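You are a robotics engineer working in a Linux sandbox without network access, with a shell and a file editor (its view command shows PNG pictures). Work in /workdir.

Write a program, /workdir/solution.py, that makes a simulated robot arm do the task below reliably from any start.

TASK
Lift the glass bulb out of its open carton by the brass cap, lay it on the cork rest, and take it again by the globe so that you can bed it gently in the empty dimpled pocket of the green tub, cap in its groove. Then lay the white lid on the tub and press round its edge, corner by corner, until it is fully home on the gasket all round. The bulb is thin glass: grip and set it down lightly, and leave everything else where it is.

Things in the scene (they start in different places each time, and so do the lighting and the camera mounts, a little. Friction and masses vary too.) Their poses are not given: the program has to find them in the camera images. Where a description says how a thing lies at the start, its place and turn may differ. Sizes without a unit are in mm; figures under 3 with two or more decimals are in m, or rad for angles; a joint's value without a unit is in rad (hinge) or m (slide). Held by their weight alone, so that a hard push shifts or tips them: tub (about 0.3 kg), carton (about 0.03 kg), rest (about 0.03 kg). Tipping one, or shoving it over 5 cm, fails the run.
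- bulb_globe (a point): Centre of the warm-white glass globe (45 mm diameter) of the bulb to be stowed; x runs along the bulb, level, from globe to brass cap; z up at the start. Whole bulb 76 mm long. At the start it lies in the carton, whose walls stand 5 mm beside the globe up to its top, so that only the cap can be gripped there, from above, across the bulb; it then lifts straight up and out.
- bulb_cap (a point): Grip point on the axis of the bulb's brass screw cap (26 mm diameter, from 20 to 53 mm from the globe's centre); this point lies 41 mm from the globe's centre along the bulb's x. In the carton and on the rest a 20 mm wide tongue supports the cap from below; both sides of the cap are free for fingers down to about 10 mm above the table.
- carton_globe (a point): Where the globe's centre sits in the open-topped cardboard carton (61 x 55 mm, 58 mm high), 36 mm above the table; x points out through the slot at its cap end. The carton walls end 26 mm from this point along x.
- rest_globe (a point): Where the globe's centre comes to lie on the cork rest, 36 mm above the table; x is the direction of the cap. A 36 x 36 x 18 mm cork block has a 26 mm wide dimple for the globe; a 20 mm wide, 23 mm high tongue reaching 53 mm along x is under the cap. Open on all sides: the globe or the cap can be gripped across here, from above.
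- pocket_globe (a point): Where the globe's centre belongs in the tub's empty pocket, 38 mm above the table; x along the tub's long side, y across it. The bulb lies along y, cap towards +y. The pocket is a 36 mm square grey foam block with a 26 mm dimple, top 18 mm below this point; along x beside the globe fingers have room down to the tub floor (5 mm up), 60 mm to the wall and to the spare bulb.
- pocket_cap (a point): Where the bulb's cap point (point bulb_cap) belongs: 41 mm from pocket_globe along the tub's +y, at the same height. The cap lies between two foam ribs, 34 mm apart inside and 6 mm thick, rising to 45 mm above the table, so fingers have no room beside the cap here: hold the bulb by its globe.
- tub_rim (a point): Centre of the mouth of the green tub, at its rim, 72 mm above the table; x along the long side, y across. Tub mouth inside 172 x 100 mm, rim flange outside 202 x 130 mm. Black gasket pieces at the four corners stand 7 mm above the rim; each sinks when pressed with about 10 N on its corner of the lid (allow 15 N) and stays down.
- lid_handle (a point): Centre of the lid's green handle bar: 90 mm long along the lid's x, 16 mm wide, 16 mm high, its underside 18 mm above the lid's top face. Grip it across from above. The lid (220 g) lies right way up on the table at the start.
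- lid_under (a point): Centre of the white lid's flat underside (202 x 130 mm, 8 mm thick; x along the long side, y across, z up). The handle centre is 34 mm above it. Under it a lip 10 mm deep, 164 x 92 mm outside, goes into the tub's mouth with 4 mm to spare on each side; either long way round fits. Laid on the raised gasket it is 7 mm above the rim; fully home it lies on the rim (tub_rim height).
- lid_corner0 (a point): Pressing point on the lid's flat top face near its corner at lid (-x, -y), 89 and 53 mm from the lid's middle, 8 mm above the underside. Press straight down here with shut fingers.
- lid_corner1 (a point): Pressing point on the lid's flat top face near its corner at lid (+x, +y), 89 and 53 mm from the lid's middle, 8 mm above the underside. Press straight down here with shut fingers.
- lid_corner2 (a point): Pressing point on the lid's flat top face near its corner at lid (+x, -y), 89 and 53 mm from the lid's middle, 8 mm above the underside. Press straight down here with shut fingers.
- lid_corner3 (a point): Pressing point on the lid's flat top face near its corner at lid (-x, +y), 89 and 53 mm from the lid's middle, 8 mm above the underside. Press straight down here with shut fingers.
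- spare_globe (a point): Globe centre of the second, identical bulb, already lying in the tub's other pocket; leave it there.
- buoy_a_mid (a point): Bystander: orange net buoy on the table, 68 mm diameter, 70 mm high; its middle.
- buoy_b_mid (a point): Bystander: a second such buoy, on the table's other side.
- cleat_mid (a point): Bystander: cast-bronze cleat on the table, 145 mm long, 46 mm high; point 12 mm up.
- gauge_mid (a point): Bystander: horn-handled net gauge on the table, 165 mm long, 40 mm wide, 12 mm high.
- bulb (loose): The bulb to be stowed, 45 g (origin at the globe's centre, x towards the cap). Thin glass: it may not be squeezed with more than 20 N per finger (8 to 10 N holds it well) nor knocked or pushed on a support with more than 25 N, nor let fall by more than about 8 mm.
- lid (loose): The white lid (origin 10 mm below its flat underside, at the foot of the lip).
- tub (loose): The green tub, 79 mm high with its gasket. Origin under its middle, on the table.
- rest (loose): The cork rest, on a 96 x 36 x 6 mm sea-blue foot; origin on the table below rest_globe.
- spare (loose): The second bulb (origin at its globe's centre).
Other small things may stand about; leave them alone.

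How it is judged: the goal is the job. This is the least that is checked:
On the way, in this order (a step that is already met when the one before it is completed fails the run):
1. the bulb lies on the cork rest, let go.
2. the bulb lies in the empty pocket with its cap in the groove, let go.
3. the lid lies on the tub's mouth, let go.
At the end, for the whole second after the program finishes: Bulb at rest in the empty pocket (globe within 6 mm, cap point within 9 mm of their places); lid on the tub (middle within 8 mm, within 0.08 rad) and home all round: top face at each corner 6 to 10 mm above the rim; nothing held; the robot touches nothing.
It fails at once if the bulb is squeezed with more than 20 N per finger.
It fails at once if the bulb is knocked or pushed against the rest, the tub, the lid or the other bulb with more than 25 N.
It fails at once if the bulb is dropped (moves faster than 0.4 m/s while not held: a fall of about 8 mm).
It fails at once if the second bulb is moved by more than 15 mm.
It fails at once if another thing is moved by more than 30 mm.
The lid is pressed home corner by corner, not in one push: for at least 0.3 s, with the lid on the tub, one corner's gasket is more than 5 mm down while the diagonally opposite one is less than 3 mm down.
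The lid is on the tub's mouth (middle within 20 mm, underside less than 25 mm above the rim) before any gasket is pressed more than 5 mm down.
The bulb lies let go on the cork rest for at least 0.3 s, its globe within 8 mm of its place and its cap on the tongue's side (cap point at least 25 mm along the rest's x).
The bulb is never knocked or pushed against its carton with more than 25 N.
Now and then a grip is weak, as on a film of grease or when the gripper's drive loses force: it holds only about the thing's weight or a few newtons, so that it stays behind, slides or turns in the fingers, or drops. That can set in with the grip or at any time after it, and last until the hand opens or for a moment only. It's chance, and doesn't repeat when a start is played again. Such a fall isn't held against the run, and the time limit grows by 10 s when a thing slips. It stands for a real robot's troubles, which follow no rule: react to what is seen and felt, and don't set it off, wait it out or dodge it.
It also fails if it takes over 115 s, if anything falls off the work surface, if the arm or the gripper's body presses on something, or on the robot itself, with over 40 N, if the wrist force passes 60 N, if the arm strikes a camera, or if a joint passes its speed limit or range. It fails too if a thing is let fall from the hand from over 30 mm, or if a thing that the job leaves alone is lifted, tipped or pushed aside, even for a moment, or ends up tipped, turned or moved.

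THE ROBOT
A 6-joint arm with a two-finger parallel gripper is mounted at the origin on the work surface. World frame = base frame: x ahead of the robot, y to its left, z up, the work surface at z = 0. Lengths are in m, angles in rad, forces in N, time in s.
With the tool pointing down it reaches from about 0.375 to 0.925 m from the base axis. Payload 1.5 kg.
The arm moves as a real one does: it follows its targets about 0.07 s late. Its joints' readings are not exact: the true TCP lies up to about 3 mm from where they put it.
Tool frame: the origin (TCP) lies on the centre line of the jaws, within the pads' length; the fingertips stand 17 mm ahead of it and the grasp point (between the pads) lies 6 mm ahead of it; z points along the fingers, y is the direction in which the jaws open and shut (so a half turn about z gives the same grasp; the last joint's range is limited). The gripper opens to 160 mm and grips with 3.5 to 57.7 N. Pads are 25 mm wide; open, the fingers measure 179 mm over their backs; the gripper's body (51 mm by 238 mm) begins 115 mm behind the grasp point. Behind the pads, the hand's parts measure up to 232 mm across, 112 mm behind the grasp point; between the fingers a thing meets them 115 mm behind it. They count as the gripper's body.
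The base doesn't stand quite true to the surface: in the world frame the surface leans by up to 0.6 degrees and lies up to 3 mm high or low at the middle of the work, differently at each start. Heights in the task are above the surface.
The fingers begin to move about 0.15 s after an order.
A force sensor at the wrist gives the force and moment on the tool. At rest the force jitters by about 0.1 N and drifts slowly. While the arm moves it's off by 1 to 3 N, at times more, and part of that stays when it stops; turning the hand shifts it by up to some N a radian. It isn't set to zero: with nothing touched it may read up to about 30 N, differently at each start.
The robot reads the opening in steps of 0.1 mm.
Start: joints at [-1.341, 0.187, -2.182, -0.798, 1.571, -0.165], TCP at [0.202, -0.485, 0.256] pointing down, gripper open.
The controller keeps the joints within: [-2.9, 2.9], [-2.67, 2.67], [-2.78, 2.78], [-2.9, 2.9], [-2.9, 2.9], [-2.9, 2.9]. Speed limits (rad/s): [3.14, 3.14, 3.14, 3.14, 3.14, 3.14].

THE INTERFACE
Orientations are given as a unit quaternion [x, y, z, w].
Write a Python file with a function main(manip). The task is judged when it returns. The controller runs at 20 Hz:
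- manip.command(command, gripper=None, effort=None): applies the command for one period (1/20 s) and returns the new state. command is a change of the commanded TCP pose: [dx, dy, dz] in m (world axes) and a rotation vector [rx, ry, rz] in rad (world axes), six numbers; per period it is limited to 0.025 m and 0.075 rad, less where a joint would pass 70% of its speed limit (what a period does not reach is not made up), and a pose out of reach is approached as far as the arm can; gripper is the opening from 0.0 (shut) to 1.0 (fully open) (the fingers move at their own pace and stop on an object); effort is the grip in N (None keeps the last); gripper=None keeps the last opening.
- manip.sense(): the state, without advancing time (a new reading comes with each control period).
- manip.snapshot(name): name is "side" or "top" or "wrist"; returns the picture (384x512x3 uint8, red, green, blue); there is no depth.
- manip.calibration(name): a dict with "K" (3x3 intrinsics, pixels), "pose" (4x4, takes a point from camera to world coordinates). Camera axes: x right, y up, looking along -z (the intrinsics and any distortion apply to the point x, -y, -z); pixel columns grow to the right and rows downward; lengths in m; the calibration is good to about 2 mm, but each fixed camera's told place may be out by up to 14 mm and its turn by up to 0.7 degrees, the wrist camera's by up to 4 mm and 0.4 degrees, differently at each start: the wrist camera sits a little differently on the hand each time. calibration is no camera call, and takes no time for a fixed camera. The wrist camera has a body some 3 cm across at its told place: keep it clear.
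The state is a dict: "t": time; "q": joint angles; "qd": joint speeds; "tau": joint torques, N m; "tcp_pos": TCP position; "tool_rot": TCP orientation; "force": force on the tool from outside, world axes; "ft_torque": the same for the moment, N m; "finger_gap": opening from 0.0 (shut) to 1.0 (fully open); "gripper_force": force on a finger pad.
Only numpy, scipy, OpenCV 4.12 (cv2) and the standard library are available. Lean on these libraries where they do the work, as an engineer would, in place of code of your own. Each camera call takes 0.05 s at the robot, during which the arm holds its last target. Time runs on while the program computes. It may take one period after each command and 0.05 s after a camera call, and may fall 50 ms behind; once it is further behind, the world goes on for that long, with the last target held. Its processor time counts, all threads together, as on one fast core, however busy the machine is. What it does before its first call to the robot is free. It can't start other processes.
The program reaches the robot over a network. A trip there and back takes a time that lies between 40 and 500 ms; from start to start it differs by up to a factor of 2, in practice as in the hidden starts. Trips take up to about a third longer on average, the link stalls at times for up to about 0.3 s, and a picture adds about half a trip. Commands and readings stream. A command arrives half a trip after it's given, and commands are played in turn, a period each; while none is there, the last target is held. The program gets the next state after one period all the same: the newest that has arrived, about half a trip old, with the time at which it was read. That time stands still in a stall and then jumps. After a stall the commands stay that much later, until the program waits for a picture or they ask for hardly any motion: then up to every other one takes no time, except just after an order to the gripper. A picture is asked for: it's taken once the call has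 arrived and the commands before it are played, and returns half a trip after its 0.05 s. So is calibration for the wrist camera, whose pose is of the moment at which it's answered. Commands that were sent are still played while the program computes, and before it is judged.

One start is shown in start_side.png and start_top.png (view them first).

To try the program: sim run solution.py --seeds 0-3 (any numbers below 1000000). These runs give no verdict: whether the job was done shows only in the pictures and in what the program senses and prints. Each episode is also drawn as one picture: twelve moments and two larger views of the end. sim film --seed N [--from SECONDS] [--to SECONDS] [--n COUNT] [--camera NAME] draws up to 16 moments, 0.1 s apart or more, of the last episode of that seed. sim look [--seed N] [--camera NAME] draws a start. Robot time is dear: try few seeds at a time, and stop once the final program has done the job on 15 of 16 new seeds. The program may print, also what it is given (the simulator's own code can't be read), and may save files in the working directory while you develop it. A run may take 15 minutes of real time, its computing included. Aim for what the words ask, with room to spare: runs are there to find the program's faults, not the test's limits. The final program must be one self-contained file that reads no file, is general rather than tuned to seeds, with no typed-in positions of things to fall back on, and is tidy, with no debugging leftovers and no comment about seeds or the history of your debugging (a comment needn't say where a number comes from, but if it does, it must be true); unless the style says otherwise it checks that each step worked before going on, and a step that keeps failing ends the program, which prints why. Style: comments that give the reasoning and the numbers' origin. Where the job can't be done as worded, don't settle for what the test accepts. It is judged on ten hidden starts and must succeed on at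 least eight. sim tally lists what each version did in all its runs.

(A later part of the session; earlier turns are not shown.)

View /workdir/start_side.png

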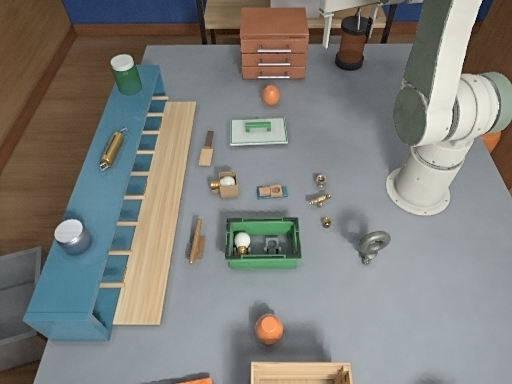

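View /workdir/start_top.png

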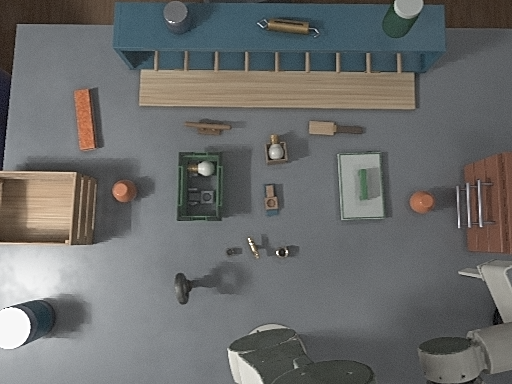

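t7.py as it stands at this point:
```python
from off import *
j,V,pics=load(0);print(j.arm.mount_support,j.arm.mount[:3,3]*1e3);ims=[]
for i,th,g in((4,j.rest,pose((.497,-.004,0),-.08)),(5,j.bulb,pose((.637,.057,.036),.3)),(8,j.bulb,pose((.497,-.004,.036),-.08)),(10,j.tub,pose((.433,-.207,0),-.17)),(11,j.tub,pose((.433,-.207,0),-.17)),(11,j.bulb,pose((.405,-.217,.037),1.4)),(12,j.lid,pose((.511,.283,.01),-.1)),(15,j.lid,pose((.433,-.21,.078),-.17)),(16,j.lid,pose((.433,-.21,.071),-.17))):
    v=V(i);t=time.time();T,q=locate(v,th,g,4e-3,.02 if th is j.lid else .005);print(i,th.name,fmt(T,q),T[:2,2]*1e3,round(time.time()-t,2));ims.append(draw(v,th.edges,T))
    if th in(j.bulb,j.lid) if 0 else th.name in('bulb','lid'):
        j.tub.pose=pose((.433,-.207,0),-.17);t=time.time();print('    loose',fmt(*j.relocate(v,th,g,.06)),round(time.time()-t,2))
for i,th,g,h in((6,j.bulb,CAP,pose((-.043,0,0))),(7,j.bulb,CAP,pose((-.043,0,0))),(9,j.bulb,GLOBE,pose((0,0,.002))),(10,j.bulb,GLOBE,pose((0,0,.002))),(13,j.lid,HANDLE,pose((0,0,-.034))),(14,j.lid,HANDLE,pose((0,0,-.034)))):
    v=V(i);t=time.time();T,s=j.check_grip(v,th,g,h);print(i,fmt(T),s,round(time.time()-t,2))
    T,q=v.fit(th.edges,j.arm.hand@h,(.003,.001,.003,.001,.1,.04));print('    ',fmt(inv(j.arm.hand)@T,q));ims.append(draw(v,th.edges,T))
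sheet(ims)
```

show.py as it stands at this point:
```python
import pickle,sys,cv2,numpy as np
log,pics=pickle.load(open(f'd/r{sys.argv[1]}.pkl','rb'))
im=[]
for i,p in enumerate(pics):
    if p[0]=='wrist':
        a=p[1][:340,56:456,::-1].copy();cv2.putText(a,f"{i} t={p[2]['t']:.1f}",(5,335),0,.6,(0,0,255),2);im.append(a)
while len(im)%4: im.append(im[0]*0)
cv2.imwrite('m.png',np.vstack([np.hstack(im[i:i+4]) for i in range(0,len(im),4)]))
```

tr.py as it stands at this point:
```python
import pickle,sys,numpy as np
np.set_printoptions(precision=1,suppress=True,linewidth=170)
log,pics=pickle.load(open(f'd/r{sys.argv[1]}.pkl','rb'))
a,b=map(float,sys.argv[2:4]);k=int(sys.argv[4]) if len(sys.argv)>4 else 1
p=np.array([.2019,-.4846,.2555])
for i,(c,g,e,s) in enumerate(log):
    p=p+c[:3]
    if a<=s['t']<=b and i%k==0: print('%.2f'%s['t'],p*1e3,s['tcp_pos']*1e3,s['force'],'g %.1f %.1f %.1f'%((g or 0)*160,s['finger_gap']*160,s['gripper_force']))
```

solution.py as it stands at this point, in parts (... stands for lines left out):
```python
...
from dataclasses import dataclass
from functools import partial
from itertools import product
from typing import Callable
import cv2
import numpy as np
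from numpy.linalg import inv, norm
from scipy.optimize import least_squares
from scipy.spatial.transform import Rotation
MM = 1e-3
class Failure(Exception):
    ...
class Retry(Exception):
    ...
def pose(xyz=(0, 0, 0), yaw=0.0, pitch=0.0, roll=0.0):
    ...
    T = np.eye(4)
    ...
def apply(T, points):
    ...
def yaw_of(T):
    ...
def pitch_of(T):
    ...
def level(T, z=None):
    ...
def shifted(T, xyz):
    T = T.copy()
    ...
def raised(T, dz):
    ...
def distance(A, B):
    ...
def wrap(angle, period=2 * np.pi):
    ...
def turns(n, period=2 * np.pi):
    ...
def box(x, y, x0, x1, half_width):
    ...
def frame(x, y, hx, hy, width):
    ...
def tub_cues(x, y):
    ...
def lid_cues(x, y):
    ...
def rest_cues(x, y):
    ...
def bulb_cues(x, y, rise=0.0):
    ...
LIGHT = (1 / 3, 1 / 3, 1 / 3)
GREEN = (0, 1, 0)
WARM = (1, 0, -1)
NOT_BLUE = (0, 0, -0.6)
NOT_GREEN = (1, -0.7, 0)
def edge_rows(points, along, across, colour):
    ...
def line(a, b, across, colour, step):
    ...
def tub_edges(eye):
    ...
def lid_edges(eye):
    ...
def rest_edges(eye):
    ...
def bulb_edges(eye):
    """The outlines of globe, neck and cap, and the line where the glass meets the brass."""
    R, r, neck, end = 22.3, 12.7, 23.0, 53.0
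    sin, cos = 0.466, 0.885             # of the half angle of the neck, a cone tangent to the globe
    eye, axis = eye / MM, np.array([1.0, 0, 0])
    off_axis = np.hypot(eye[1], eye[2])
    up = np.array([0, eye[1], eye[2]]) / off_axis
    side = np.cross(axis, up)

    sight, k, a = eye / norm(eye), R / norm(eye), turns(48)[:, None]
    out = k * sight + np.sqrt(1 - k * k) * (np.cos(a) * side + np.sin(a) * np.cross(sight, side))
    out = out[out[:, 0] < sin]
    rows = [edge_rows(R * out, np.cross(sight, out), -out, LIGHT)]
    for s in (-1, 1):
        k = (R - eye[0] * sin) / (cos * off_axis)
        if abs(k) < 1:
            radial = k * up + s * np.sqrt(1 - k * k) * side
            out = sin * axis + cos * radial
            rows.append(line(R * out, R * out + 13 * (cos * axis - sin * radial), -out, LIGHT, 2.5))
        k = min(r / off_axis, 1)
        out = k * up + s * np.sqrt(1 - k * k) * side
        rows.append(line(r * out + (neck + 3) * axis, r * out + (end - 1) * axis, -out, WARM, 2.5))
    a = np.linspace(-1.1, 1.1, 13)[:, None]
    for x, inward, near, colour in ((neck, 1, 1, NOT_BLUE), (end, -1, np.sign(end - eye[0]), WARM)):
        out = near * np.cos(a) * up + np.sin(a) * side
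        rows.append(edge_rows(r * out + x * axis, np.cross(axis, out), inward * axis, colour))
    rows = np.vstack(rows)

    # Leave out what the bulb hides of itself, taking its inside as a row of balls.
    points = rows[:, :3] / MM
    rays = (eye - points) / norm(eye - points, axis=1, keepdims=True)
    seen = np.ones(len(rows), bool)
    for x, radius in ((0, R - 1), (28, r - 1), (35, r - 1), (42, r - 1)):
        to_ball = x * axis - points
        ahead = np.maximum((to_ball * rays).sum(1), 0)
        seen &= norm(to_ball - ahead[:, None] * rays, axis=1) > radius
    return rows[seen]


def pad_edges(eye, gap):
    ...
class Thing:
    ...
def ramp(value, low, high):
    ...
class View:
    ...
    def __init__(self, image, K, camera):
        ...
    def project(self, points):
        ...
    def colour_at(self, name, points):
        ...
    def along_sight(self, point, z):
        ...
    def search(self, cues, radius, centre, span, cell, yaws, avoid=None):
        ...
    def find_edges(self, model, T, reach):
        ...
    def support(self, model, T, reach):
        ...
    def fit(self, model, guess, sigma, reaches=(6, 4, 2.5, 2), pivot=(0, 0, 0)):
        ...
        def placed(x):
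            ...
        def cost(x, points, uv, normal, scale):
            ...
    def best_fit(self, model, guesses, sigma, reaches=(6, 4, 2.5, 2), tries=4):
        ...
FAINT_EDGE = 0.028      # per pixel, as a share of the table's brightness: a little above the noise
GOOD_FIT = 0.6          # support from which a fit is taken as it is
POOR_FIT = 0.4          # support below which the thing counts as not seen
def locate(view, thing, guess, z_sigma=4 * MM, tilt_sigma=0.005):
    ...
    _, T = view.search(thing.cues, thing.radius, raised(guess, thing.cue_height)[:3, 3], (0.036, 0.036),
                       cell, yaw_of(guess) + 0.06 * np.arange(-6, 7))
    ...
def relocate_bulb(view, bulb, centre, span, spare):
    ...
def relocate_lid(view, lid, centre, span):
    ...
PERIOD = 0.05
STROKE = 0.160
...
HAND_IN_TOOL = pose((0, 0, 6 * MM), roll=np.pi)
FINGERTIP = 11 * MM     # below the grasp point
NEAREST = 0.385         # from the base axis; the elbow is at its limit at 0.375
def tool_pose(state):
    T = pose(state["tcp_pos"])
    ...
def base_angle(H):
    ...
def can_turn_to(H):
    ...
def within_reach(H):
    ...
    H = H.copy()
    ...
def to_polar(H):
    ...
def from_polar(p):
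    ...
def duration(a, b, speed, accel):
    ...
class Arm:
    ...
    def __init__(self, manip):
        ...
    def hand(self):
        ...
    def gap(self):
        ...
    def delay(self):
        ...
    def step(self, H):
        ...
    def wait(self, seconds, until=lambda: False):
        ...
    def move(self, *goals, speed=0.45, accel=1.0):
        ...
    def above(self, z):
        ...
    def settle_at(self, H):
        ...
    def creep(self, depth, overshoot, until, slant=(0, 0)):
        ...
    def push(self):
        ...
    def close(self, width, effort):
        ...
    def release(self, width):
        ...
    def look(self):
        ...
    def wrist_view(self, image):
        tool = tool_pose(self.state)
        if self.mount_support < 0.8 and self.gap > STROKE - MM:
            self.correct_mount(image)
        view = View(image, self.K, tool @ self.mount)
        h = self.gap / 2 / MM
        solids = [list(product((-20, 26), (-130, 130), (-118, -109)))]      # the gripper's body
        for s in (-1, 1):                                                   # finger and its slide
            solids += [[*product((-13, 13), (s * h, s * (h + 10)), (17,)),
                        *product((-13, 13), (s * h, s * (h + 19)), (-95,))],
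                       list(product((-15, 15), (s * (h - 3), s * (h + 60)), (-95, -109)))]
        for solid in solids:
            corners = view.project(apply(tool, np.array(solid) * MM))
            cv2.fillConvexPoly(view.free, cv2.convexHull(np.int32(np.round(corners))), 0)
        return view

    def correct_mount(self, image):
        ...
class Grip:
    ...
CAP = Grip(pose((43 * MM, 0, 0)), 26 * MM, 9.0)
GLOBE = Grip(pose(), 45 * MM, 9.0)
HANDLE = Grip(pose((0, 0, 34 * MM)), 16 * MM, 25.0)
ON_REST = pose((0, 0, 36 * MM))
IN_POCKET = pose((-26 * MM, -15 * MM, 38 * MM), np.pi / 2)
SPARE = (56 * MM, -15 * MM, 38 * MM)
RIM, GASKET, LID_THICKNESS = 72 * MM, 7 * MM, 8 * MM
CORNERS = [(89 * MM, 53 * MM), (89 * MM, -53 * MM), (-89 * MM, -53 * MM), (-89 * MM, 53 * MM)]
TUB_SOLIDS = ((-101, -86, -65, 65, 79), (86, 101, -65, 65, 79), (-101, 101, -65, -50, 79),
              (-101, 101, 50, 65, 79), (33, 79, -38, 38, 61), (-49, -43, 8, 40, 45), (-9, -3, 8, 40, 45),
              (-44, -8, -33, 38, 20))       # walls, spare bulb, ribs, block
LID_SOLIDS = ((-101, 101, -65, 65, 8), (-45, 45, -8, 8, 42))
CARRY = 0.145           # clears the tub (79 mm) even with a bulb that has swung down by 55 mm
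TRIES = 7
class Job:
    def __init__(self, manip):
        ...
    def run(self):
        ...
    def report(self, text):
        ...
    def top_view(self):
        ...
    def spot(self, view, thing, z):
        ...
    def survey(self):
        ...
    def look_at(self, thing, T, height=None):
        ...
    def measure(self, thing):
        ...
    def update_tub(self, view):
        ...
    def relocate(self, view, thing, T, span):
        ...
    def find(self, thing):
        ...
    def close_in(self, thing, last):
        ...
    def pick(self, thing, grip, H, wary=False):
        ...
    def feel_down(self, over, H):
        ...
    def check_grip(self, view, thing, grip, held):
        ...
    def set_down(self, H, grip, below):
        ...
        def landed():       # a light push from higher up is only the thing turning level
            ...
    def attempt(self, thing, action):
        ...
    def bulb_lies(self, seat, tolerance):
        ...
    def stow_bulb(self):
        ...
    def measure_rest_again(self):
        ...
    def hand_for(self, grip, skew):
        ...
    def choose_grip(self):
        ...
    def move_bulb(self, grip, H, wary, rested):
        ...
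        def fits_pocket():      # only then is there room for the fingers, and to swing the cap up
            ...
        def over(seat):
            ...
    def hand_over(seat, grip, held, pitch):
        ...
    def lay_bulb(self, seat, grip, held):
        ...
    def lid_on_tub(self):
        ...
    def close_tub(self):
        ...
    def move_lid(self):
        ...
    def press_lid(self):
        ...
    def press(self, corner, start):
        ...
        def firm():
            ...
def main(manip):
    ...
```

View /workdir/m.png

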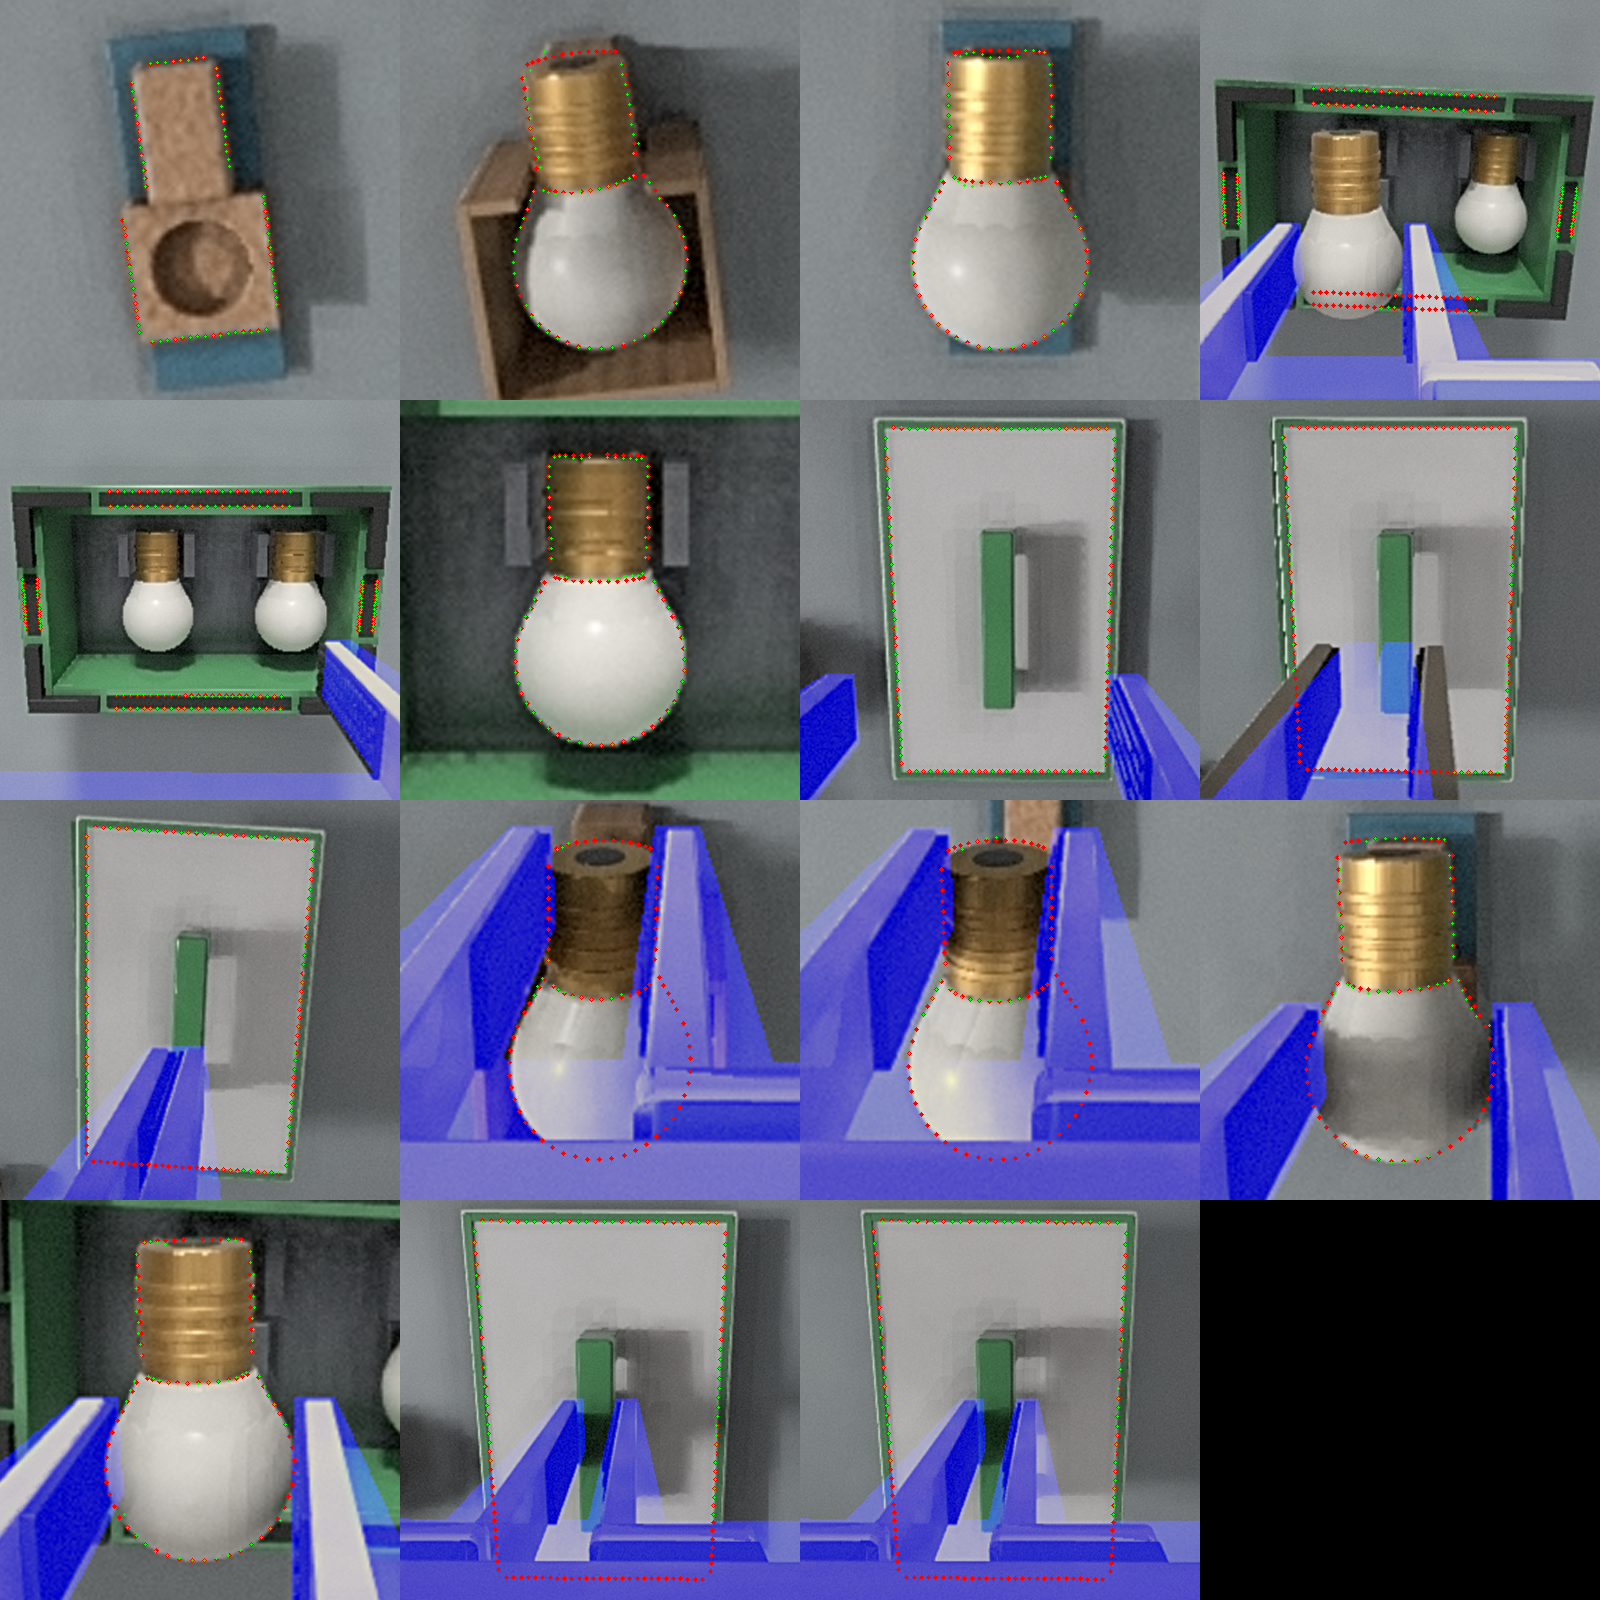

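```bash
cd /workdir; python3 - <<'E'
s=open('solution.py').read()
s=s.replace("product((-20, 26), (-130, 130), (-118, -109))","product((-20, 26), (-130, 130), (-120,))")
s=s.replace("(s * h, s * (h + 19)), (-95,))","(s * h, s * (h + 13)), (-95,))")
s=s.replace("product((-15, 15), (s * (h - 3), s * (h + 60)), (-95, -109))","product((-14, 14), (s * h, s * (h + 60)), (-91, -109))")
s=s.replace("22.3, 12.7, 23.0, 53.0","22.3, 12.7, 23.4, 52.8")
open('solution.py','w').write(s)
E
python3 t7.py | tail -12; cat solution.py wrap.py > dev.py; sim run dev.py --seeds 3-5
```

```text
6 [-43.   0.   0.] yaw 0.000 pitch -0.000 q 0.00 False 0.48
     [-44.1   0.5  -0.9] yaw -0.023 pitch -0.018 q 0.57
7 [-43.   0.   0.] yaw 0.000 pitch -0.000 q 0.00 False 0.5
     [-43.4   0.2   0.3] yaw -0.001 pitch -0.036 q 0.60
9 [0. 0. 2.] yaw 0.000 pitch -0.000 q 0.00 False 0.51
     [ 2.  -0.4  5.4] yaw -0.006 pitch -0.076 q 0.65
10 [0. 0. 2.] yaw 0.000 pitch -0.000 q 0.00 False 0.48
     [-0.1 -0.1  1.5] yaw 0.012 pitch 0.012 q 0.73
13 [ -0.9   0.2 -35.3] yaw -0.005 pitch 0.004 q 0.00 False 0.09
     [ -1.    0.2 -35.4] yaw -0.005 pitch 0.004 q 0.93
14 [ -1.    0.3 -35.2] yaw -0.005 pitch -0.000 q 0.00 False 0.1
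     [ -1.    0.2 -35.2] yaw -0.005 pitch 0.000 q 0.92
seed 3: ran (81.77 s, 0.97 s of it while the program computed)
  peaks (forces smoothed over 0.04 s; joint_speed as a share of its limit): {'wrist_N': 30.39, 'joint_speed': 0.41}
  printed:
     17.8 s  bulb on the rest
     31.2 s  bulb in its pocket
     49.1 s  lid on the tub
     80.3 s  corners [-0.2 -0.3 -0.8 -1.7] mm, lid seen -2.0 mm above the rim
     80.3 s  lid home all round
    saved 1
seed 4: stopped at 115.01 s: out of time (115.01 s, 0.87 s of it while the program computed)
  peaks (forces smoothed over 0.04 s; joint_speed as a share of its limit): {'wrist_N': 30.93, 'joint_speed': 0.6}
  printed:
     17.8 s  bulb on the rest
     30.3 s  bulb in its pocket
     46.0 s  lid on the tub
     76.5 s  corners [-1.7 -1.6  0.6 -0.7] mm, lid seen -2.6 mm above the rim
     85.8 s  lid on the tub
seed 5: stopped at 115.01 s: out of time (115.01 s, 0.88 s of it while the program computed)
  peaks (forces smoothed over 0.04 s; joint_speed as a share of its limit): {'wrist_N': 35.16, 'joint_speed': 0.44}
  printed:
     17.7 s  bulb on the rest
     29.8 s  bulb in its pocket
     45.5 s  lid on the tub
     73.9 s  corners [-1.1 -1.8 -0.3 -0.6] mm, lid seen -1.9 mm above the rim
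     83.4 s  lid on the tub
    112.3 s  corners [-1.1 -1.8 -1.6 -0.7] mm, lid seen -2.1 mm above the rim
seed 3 drawn, picture: /workdir/pics/film_6_3.png
seed 4 drawn, picture: /workdir/pics/film_6_4.png
seed 5 drawn, picture: /workdir/pics/film_6_5.png
3 run
```

View /workdir/pics/film_6_5.png

```bash
cd /workdir; python3 show.py 1; python3 tr.py 1 49 79 4
```

View /workdir/m.png

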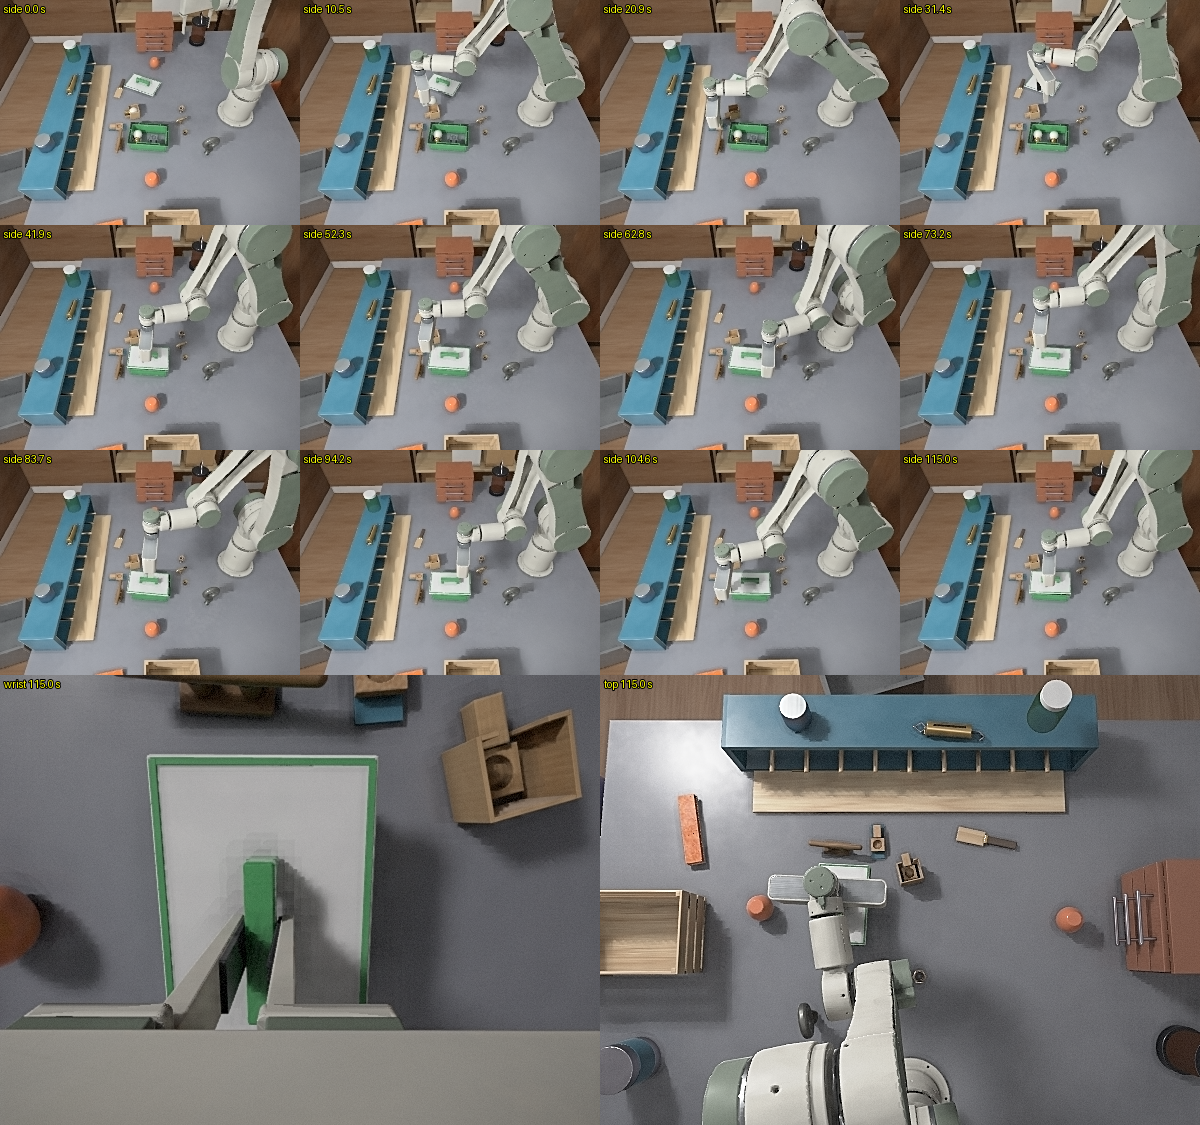

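```text
49.28 [538.3 260.5 218.5] [530.  256.1 223.3] [4.9 0.1 0.4] g 0.0 85.0 0.0
49.48 [571.7 278.4 194.3] [532.7 257.5 223.8] [ 3.7 -0.1  1.6] g 0.0 78.2 0.0
49.67 [613.5 301.3 163.8] [555.7 269.8 207.8] [ 3.3 -0.3  1. ] g 0.0 39.7 0.0
49.88 [635.9 313.6 147.4] [599.  293.1 173.3] [ 4.3 -0.7 -0.2] g 0.0 2.7 0.0
50.08 [637.6 314.6 127.8] [629.9 310.3 148.1] [ 5.1  0.5 -0.5] g 0.0 0.4 0.0
50.28 [637.6 314.6 106.6] [639.  315.3 139.2] [4.3 0.1 2. ] g 0.0 0.4 0.0
50.48 [637.6 314.6 106.2] [636.  314.1 109. ] [ 4.  -0.2 -0.7] g 0.0 0.4 0.0
50.67 [637.5 314.5 105.9] [637.3 314.6 105.5] [5.  0.2 0.4] g 0.0 0.4 0.0
50.87 [637.3 314.5 104.4] [637.7 314.7 106.7] [4.7 0.2 0.2] g 0.0 0.4 0.0
51.08 [637.1 314.4 103. ] [638.2 314.8 106.6] [4.8 0.1 0.7] g 0.0 0.4 0.0
51.27 [637.  314.3 101.6] [637.8 314.7 104.4] [4.7 0.  0.1] g 0.0 0.4 0.0
51.47 [636.8 314.2 100.1] [637.6 314.6 103.2] [ 2.  -1.1  6.1] g 0.0 0.4 2.9
51.67 [636.6 314.1  98.7] [638.5 314.9 103.1] [ 0.6 -1.5 10.1] g 0.0 0.4 5.0
51.86 [636.4 314.   97.2] [638.8 315.1 102.6] [ 0.2 -1.5 12.2] g 0.0 0.4 5.9
52.05 [636.2 313.9  96. ] [638.9 315.2 101.5] [ 0.1 -1.4 13.1] g 0.0 0.4 6.3
52.28 [635.9 313.8  95.3] [638.9 315.3 100.2] [ 0.3 -0.9 13.8] g 0.0 0.4 6.6
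52.48 [635.7 313.7  94.5] [639.  315.4  99.7] [ 0.5 -0.7 13.9] g 0.0 0.4 6.6
52.68 [635.5 313.5  93.8] [639.  315.4  99.2] [ 0.9 -0.4 14.1] g 0.0 0.4 6.7
52.88 [635.3 313.4  93.1] [639.  315.5  98.8] [ 1.4 -0.4 14.3] g 0.0 0.4 6.8
53.08 [635.  313.3  92.4] [639.  315.5  98.3] [ 1.6 -0.1 14.4] g 0.0 0.4 6.9
53.27 [634.8 313.2  91.7] [639.  315.5  98. ] [ 0.8 -0.3 16.2] g 0.0 0.4 7.8
53.48 [634.6 313.1  90.9] [639.1 315.6  97.9] [-1.1 -1.1 19.7] g 0.0 0.4 9.4
53.68 [634.4 313.   90.2] [639.3 315.6  97.8] [-2.4 -1.5 22.2] g 0.0 0.4 10.7
53.88 [634.2 312.9  89.9] [639.5 315.7  97.8] [-3.  -1.9 24.1] g 0.0 0.4 11.6
54.07 [634.2 312.9  92.8] [639.8 315.8  97.8] [-3.1 -1.9 25.8] g 0.0 0.4 12.4
54.27 [634.3 312.9 114. ] [639.8 315.8  97.8] [-3.2 -1.9 25.9] g 0.0 0.4 12.4
54.48 [636.6 297.2 116.2] [632.6 312.7 102.4] [ 4.6 -0.2 -1.3] g 0.0 0.4 0.3
54.66 [641.1 251.9 116.2] [636.1 311.7 119.4] [5.1 2.2 2. ] g 0.0 0.4 0.0
54.88 [642.5 214.8 116.2] [638.6 269.9 114.5] [4.1 0.8 0.8] g 0.0 0.4 0.0
55.08 [642.6 208.7 111.7] [642.3 222.1 115.2] [ 4.4 -1.1  0.1] g 0.0 0.4 0.0
55.28 [642.6 208.7 106.2] [643.2 207.3 116.1] [ 4.9 -0.7  0.7] g 0.0 0.4 0.0
55.48 [642.6 208.7 106.2] [641.1 208.3 104.2] [ 4.   0.1 -1.7] g 0.0 0.4 0.0
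55.68 [642.4 208.6 104.8] [641.9 208.8 105.3] [ 4.5 -0.   0.1] g 0.0 0.4 0.0
55.87 [642.2 208.6 103.4] [642.3 208.9 105.6] [4.7 0.1 0.1] g 0.0 0.4 0.0
56.08 [642.  208.5 101.9] [642.8 209.  104.7] [4.8 0.2 0.3] g 0.0 0.4 0.0
56.27 [641.8 208.4 100.5] [642.5 209.  103.3] [ 3.2 -0.   3. ] g 0.0 0.4 1.0
56.48 [641.5 208.4  99. ] [643.3 209.3 103. ] [ 1.3 -0.3  9.1] g 0.0 0.4 4.3
56.67 [641.3 208.3  97.6] [643.3 209.3 102. ] [ 1.3 -0.2  9.7] g 0.0 0.4 4.7
56.86 [641.1 208.2  96.2] [643.4 209.3 100.9] [ 1.7 -0.2 10.1] g 0.0 0.4 4.9
57.07 [640.9 208.1  95.4] [643.4 209.3  99.6] [ 2.2 -0.3 10.3] g 0.0 0.4 5.0
57.27 [640.7 208.1  94.7] [643.5 209.3  98.7] [ 2.7  0.  10.5] g 0.0 0.4 4.9
57.45 [640.4 208.   94. ] [643.5 209.3  98.3] [ 3.   0.1 10.6] g 0.0 0.4 5.0
57.68 [640.2 207.9  93.3] [643.5 209.3  97.7] [ 3.7  0.  10.5] g 0.0 0.4 5.0
57.86 [639.9 207.8  92.6] [643.5 209.3  97.3] [ 4.1  0.3 10.5] g 0.0 0.4 5.0
58.08 [639.7 207.8  91.8] [643.5 209.3  96.9] [ 3.5  0.  11.9] g 0.0 0.4 5.7
58.26 [639.5 207.7  91.1] [643.6 209.3  96.7] [ 1.2 -0.5 15.6] g 0.0 0.4 7.5
58.48 [639.2 207.6  90.4] [643.7 209.3  96.6] [-1.4 -1.3 20. ] g 0.0 0.4 9.7
58.67 [639.1 207.6  90. ] [643.9 209.3  96.6] [-2.  -1.3 22.3] g 0.0 0.4 10.8
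58.88 [639.1 207.6  93. ] [644.2 209.3  96.6] [-2.8 -1.4 24. ] g 0.0 0.4 11.6
59.08 [639.1 207.6 114.1] [644.2 209.3  96.6] [-2.6 -1.5 24.1] g 0.0 0.4 11.6
59.27 [625.1 208.1 116.2] [636.6 207.8 101.9] [ 4.2  0.7 -2.6] g 0.0 0.4 0.0
59.48 [576.  208.5 116.2] [636.7 207.6 119.2] [6.8 0.1 1.2] g 0.0 0.4 0.0
59.68 [513.3 205.4 116.2] [598.3 207.2 115.4] [5.7 0.7 0.7] g 0.0 0.4 0.0
59.88 [472.4 201.3 116.2] [538.8 206.3 116.3] [4.2 1.5 0.1] g 0.0 0.4 0.0
60.08 [464.8 200.3 113.6] [484.6 202.1 116.7] [3.3 0.3 0.5] g 0.0 0.4 0.0
60.27 [464.8 200.3 106.2] [465.3 199.9 116.8] [3.7 0.3 0.1] g 0.0 0.4 0.0
60.48 [464.8 200.3 106.2] [465.3 199.8 105.9] [ 4.3  0.6 -1.8] g 0.0 0.4 0.0
60.67 [464.6 200.2 105.2] [465.1 200.2 105.8] [4.9 0.  0.1] g 0.0 0.4 0.0
60.85 [464.4 200.2 103.7] [465.2 200.4 106.3] [4.9 0.2 0.4] g 0.0 0.4 0.0
61.08 [464.2 200.1 102.3] [464.7 200.3 104.7] [4.9 0.4 0.7] g 0.0 0.4 0.0
61.27 [464.  200.  100.8] [464.4 200.2 103. ] [ 4.7 -0.1  0.6] g 0.0 0.4 0.0
61.48 [463.8 199.9  99.4] [464.2 200.2 101.6] [ 2.7 -0.5  4.9] g 0.0 0.4 2.1
61.68 [463.6 199.8  98. ] [464.7 200.2 101. ] [ 0.6 -1.6 10.6] g 0.0 0.4 5.1
61.88 [463.4 199.7  96.5] [464.8 200.1  99.8] [ 0.4 -1.7 11.8] g 0.0 0.4 5.7
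62.08 [463.2 199.6  95.6] [464.8 200.   98.5] [ 0.7 -2.1 12. ] g 0.0 0.4 5.8
62.28 [463.  199.5  94.9] [464.8 199.9  97.4] [ 0.9 -2.4 12.3] g 0.0 0.4 6.0
62.48 [462.7 199.4  94.2] [464.7 199.8  96.9] [ 0.7 -2.5 13. ] g 0.0 0.4 6.3
62.68 [462.5 199.3  93.5] [464.7 199.8  96.3] [ 1.  -2.5 13.5] g 0.0 0.4 6.6
62.88 [462.3 199.2  92.7] [464.7 199.7  95.7] [ 0.7 -2.5 14.4] g 0.0 0.4 6.9
63.08 [462.1 199.1  92. ] [464.7 199.7  95.6] [-2.9 -3.5 20.9] g 0.0 0.4 10.3
63.28 [462.  199.1  91.8] [465.1 200.   95.5] [-2.6 -3.5 23.3] g 0.0 0.4 11.4
63.48 [462.  199.1  99.6] [465.4 200.   95.5] [-3.5 -3.6 25.4] g 0.0 0.4 12.5
63.68 [462.1 200.2 116.2] [465.1 199.9  95.8] [8.8 0.  6.7] g 0.0 0.4 3.2
63.88 [463.6 225.  116.2] [461.4 199.6 112.4] [ 5.2 -0.1  1.8] g 0.0 0.4 0.0
64.08 [463.  273.  116.2] [462.1 210.6 115.6] [ 4.7 -2.   0.4] g 0.0 0.4 0.0
64.28 [460.1 303.7 116.2] [463.2 254.4 115.1] [5.6 0.3 0. ] g 0.0 0.4 0.0
64.48 [459.8 306.2 108.5] [459.8 297.6 115. ] [5.  1.5 0.2] g 0.0 0.4 0.0
64.67 [459.8 306.2 106.2] [459.5 306.9 114.3] [ 4.5 -0.1  1.5] g 0.0 0.4 0.0
64.87 [459.7 306.2 105.9] [457.9 305.1 103.4] [ 4.1 -0.3 -1. ] g 0.0 0.4 0.0
65.08 [459.6 306.  104.4] [459.5 305.9 105.8] [4.5 0.3 0.8] g 0.0 0.4 0.0
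65.26 [459.4 305.9 103. ] [460.2 306.2 106. ] [4.7 0.3 0.7] g 0.0 0.4 0.0
65.47 [459.2 305.8 101.6] [459.9 306.  104. ] [4.6 0.1 0.4] g 0.0 0.4 0.0
65.65 [459.  305.7 100.1] [459.6 305.9 102.7] [5.  0.2 0.6] g 0.0 0.4 0.0
65.88 [458.8 305.6  98.7] [459.9 306.3 102. ] [ 2.1 -0.4  7.8] g 0.0 0.4 3.6
66.07 [458.7 305.4  97.2] [459.9 306.4 100.9] [ 1.9 -0.4  8.4] g 0.0 0.4 4.0
66.28 [458.5 305.3  96. ] [459.9 306.4  99.4] [ 1.9 -0.4  8.7] g 0.0 0.4 4.1
66.47 [458.3 305.2  95.3] [459.9 306.4  98.2] [ 2.5 -0.   8.8] g 0.0 0.4 4.1
66.68 [458.  305.   94.5] [459.8 306.4  97.3] [2.5 0.1 8.7] g 0.0 0.4 4.1
66.88 [457.8 304.9  93.8] [459.8 306.4  96.8] [2.7 0.3 8.7] g 0.0 0.4 4.1
67.06 [457.6 304.8  93.1] [459.8 306.4  96.3] [3.1 0.7 9.1] g 0.0 0.4 4.3
67.28 [457.4 304.6  92.4] [459.7 306.4  95.7] [3.1 0.6 9.7] g 0.0 0.4 4.5
67.46 [457.2 304.5  91.7] [459.7 306.4  95.2] [ 3.1  0.4 10.3] g 0.0 0.4 4.9
67.46 [457.2 304.4  91.5] [459.7 306.4  95.2] [ 3.1  0.4 10.3] g 0.0 0.4 4.9
67.88 [457.  304.3  90.9] [459.7 306.5  94.7] [ 1.5  0.2 13.3] g 0.0 0.4 6.3
68.08 [456.8 304.2  90.2] [459.7 306.5  94.7] [-0.6 -0.8 17.2] g 0.0 0.4 8.3
68.28 [456.6 304.1  89.5] [459.9 306.6  94.6] [-2.5 -1.3 21.7] g 0.0 0.4 10.7
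68.48 [456.6 304.1  89.5] [460.2 306.9  94.6] [-3.9 -1.9 25.8] g 0.0 0.4 12.7
68.68 [456.6 304.1 103.3] [460.4 307.1  94.6] [-4.7 -2.2 28.6] g 0.0 0.4 14.2
68.88 [459.1 304.5 116.2] [456.5 303.8  95.1] [ 4.3 -0.7 -1.8] g 0.0 0.4 0.3
69.08 [488.4 309.  116.2] [457.4 304.8 116.6] [4.5 0.2 2.6] g 0.0 0.4 0.0
69.28 [547.7 314.6 116.2] [474.3 306.9 114.9] [3.1 0.3 0.7] g 0.0 0.4 0.0
69.48 [607.  315.7 116.2] [525.1 312.8 114.5] [3.4 0.7 0.9] g 0.0 0.4 0.0
69.67 [635.6 314.7 116.2] [583.8 315.3 113.8] [ 4.4 -0.4  0.8] g 0.0 0.4 0.0
69.88 [637.6 314.6 105.2] [629.9 313.5 112.5] [ 5.9 -0.2  0.1] g 0.0 0.4 0.0
70.06 [637.6 314.6  99.2] [637.1 313.9 111.8] [4.6 0.3 1.8] g 0.0 0.4 0.0
70.27 [637.6 314.6  99.2] [636.1 313.3  96.5] [ 3.9 -1.   3.5] g 0.0 0.4 1.8
70.48 [637.4 314.5  97.8] [636.7 314.   97.9] [4.8 0.1 0.7] g 0.0 0.4 0.0
70.67 [637.2 314.4  96.4] [637.3 314.4  98.7] [4.8 0.3 0.2] g 0.0 0.4 0.0
70.88 [637.  314.3  95.5] [637.6 314.6  97.6] [4.9 0.3 0.3] g 0.0 0.4 0.0
71.08 [636.8 314.2  94.7] [637.7 314.6  96.5] [ 4.1 -0.3  2.1] g 0.0 0.4 0.7
71.25 [636.5 314.   94. ] [637.7 314.6  96.4] [ 2.  -0.9  7. ] g 0.0 0.4 3.4
71.47 [636.3 313.9  93.3] [638.  314.6  96.4] [ 0.7 -1.5 10. ] g 0.0 0.4 4.8
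71.67 [636.1 313.8  92.6] [638.3 314.7  96.4] [ 0.2 -1.6 11.8] g 0.0 0.4 5.7
71.79 [635.8 313.7  91.9] [638.5 314.8  96.4] [ 0.3 -1.7 12.7] g 0.0 0.4 6.2
72.05 [635.7 313.7  91.5] [638.8 314.9  96.3] [-0.6 -1.9 15.1] g 0.0 0.4 7.3
72.28 [635.5 313.5  90.8] [639.  315.   96.3] [-0.8 -2.1 16.7] g 0.0 0.4 8.1
72.48 [635.3 313.4  90.1] [639.2 315.   96.3] [-1.2 -2.2 18.2] g 0.0 0.4 8.9
72.67 [635.1 313.3  89.3] [639.5 315.1  96.2] [-1.5 -2.3 20. ] g 0.0 0.4 9.7
72.88 [634.8 313.2  88.6] [639.8 315.3  96.2] [-1.8 -2.4 21.7] g 0.0 0.4 10.6
73.08 [634.6 313.1  87.9] [640.1 315.4  96.2] [-1.8 -2.4 23.6] g 0.0 0.4 11.4
73.28 [634.4 313.   87.2] [640.5 315.5  96.2] [-1.9 -2.5 25. ] g 0.0 0.4 12.2
73.47 [634.3 312.9  86.8] [640.8 315.6  96.1] [-2.  -2.7 26.4] g 0.0 0.4 12.9
73.68 [634.3 312.9  89.6] [641.2 315.7  96.1] [-1.9 -2.5 28.1] g 0.0 0.4 13.7
73.88 [634.3 312.9 112.5] [641.2 315.8  96.1] [-1.5 -2.5 27.7] g 0.0 0.4 13.6
74.06 [636.2 299.7 116.2] [631.8 312.4  98.9] [ 3.  -0.2 -3.1] g 0.0 0.4 0.0
74.28 [640.9 255.7 116.2] [636.  310.1 119. ] [6.1 2.5 1.7] g 0.0 0.4 0.0
74.47 [642.5 216.4 116.2] [637.9 274.  114.3] [4.7 0.2 0.6] g 0.0 0.4 0.0
74.67 [642.6 208.7 111.3] [642.4 224.9 115.4] [ 5.7 -1.8 -0.2] g 0.0 0.4 0.0
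74.88 [642.6 208.7  99.2] [643.3 207.1 116. ] [ 4.8 -0.6  0.6] g 0.0 0.4 0.0
75.05 [642.6 208.7  99.2] [643.2 208.6 102.9] [ 5.4  0.4 -0.1] g 0.0 0.4 0.0
75.28 [642.4 208.6  98.2] [641.4 208.8  97.5] [ 4.5  0.3 -0.2] g 0.0 0.4 0.0
75.48 [642.2 208.6  96.7] [642.1 208.9  98.6] [ 4.7 -0.   0.2] g 0.0 0.4 0.0
75.67 [642.  208.5  95.6] [642.7 209.   98.2] [4.8 0.1 0.3] g 0.0 0.4 0.0
75.88 [641.8 208.4  94.9] [642.4 208.9  96.3] [5.  0.1 1.3] g 0.0 0.4 1.0
76.07 [641.5 208.3  94.2] [642.5 208.9  96.2] [ 2.8 -0.1  5.4] g 0.0 0.4 2.4
76.28 [641.3 208.3  93.5] [642.8 209.1  96.2] [ 1.2 -0.5  9.2] g 0.0 0.4 4.4
76.47 [641.  208.2  92.8] [643.  209.1  96.1] [ 0.1 -0.5 11.7] g 0.0 0.4 5.7
76.67 [640.8 208.1  92. ] [643.3 209.1  96.1] [-1.  -0.9 14.3] g 0.0 0.4 7.0
76.88 [640.6 208.   91.3] [643.6 209.1  96.1] [-1.8 -1.2 16.8] g 0.0 0.4 8.2
77.08 [640.3 208.   90.6] [644.  209.1  96. ] [-1.9 -1.6 19.2] g 0.0 0.4 9.3
77.28 [640.1 207.9  89.9] [644.4 209.1  96. ] [-2.1 -1.7 21. ] g 0.0 0.4 10.3
77.47 [639.8 207.8  89.2] [644.7 209.1  96. ] [-2.4 -2.1 22.7] g 0.0 0.4 11.1
77.67 [639.6 207.7  88.4] [645.2 209.1  96. ] [-2.7 -2.3 24.6] g 0.0 0.4 12.1
77.86 [639.4 207.6  87.7] [645.6 209.1  96. ] [-2.6 -2.3 26.2] g 0.0 0.4 12.8
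78.08 [639.2 207.6  87.2] [646.  209.1  96. ] [-2.7 -2.5 28. ] g 0.0 0.4 13.7
78.27 [639.2 207.6  87.5] [646.4 209.1  96. ] [-2.7 -2.7 29.6] g 0.0 0.4 14.5
78.46 [639.2 207.6 108.6] [646.5 209.1  96. ] [-2.7 -2.6 29.8] g 0.0 0.4 14.5
78.65 [639.2 207.6 146.1] [642.6 209.1  96.2] [6.  2.9 5. ] g 0.0 0.4 2.1
78.88 [639.2 207.6 156.2] [637.7 208.  131.3] [ 4.9 -0.2 -0.4] g 0.0 0.4 0.0
```

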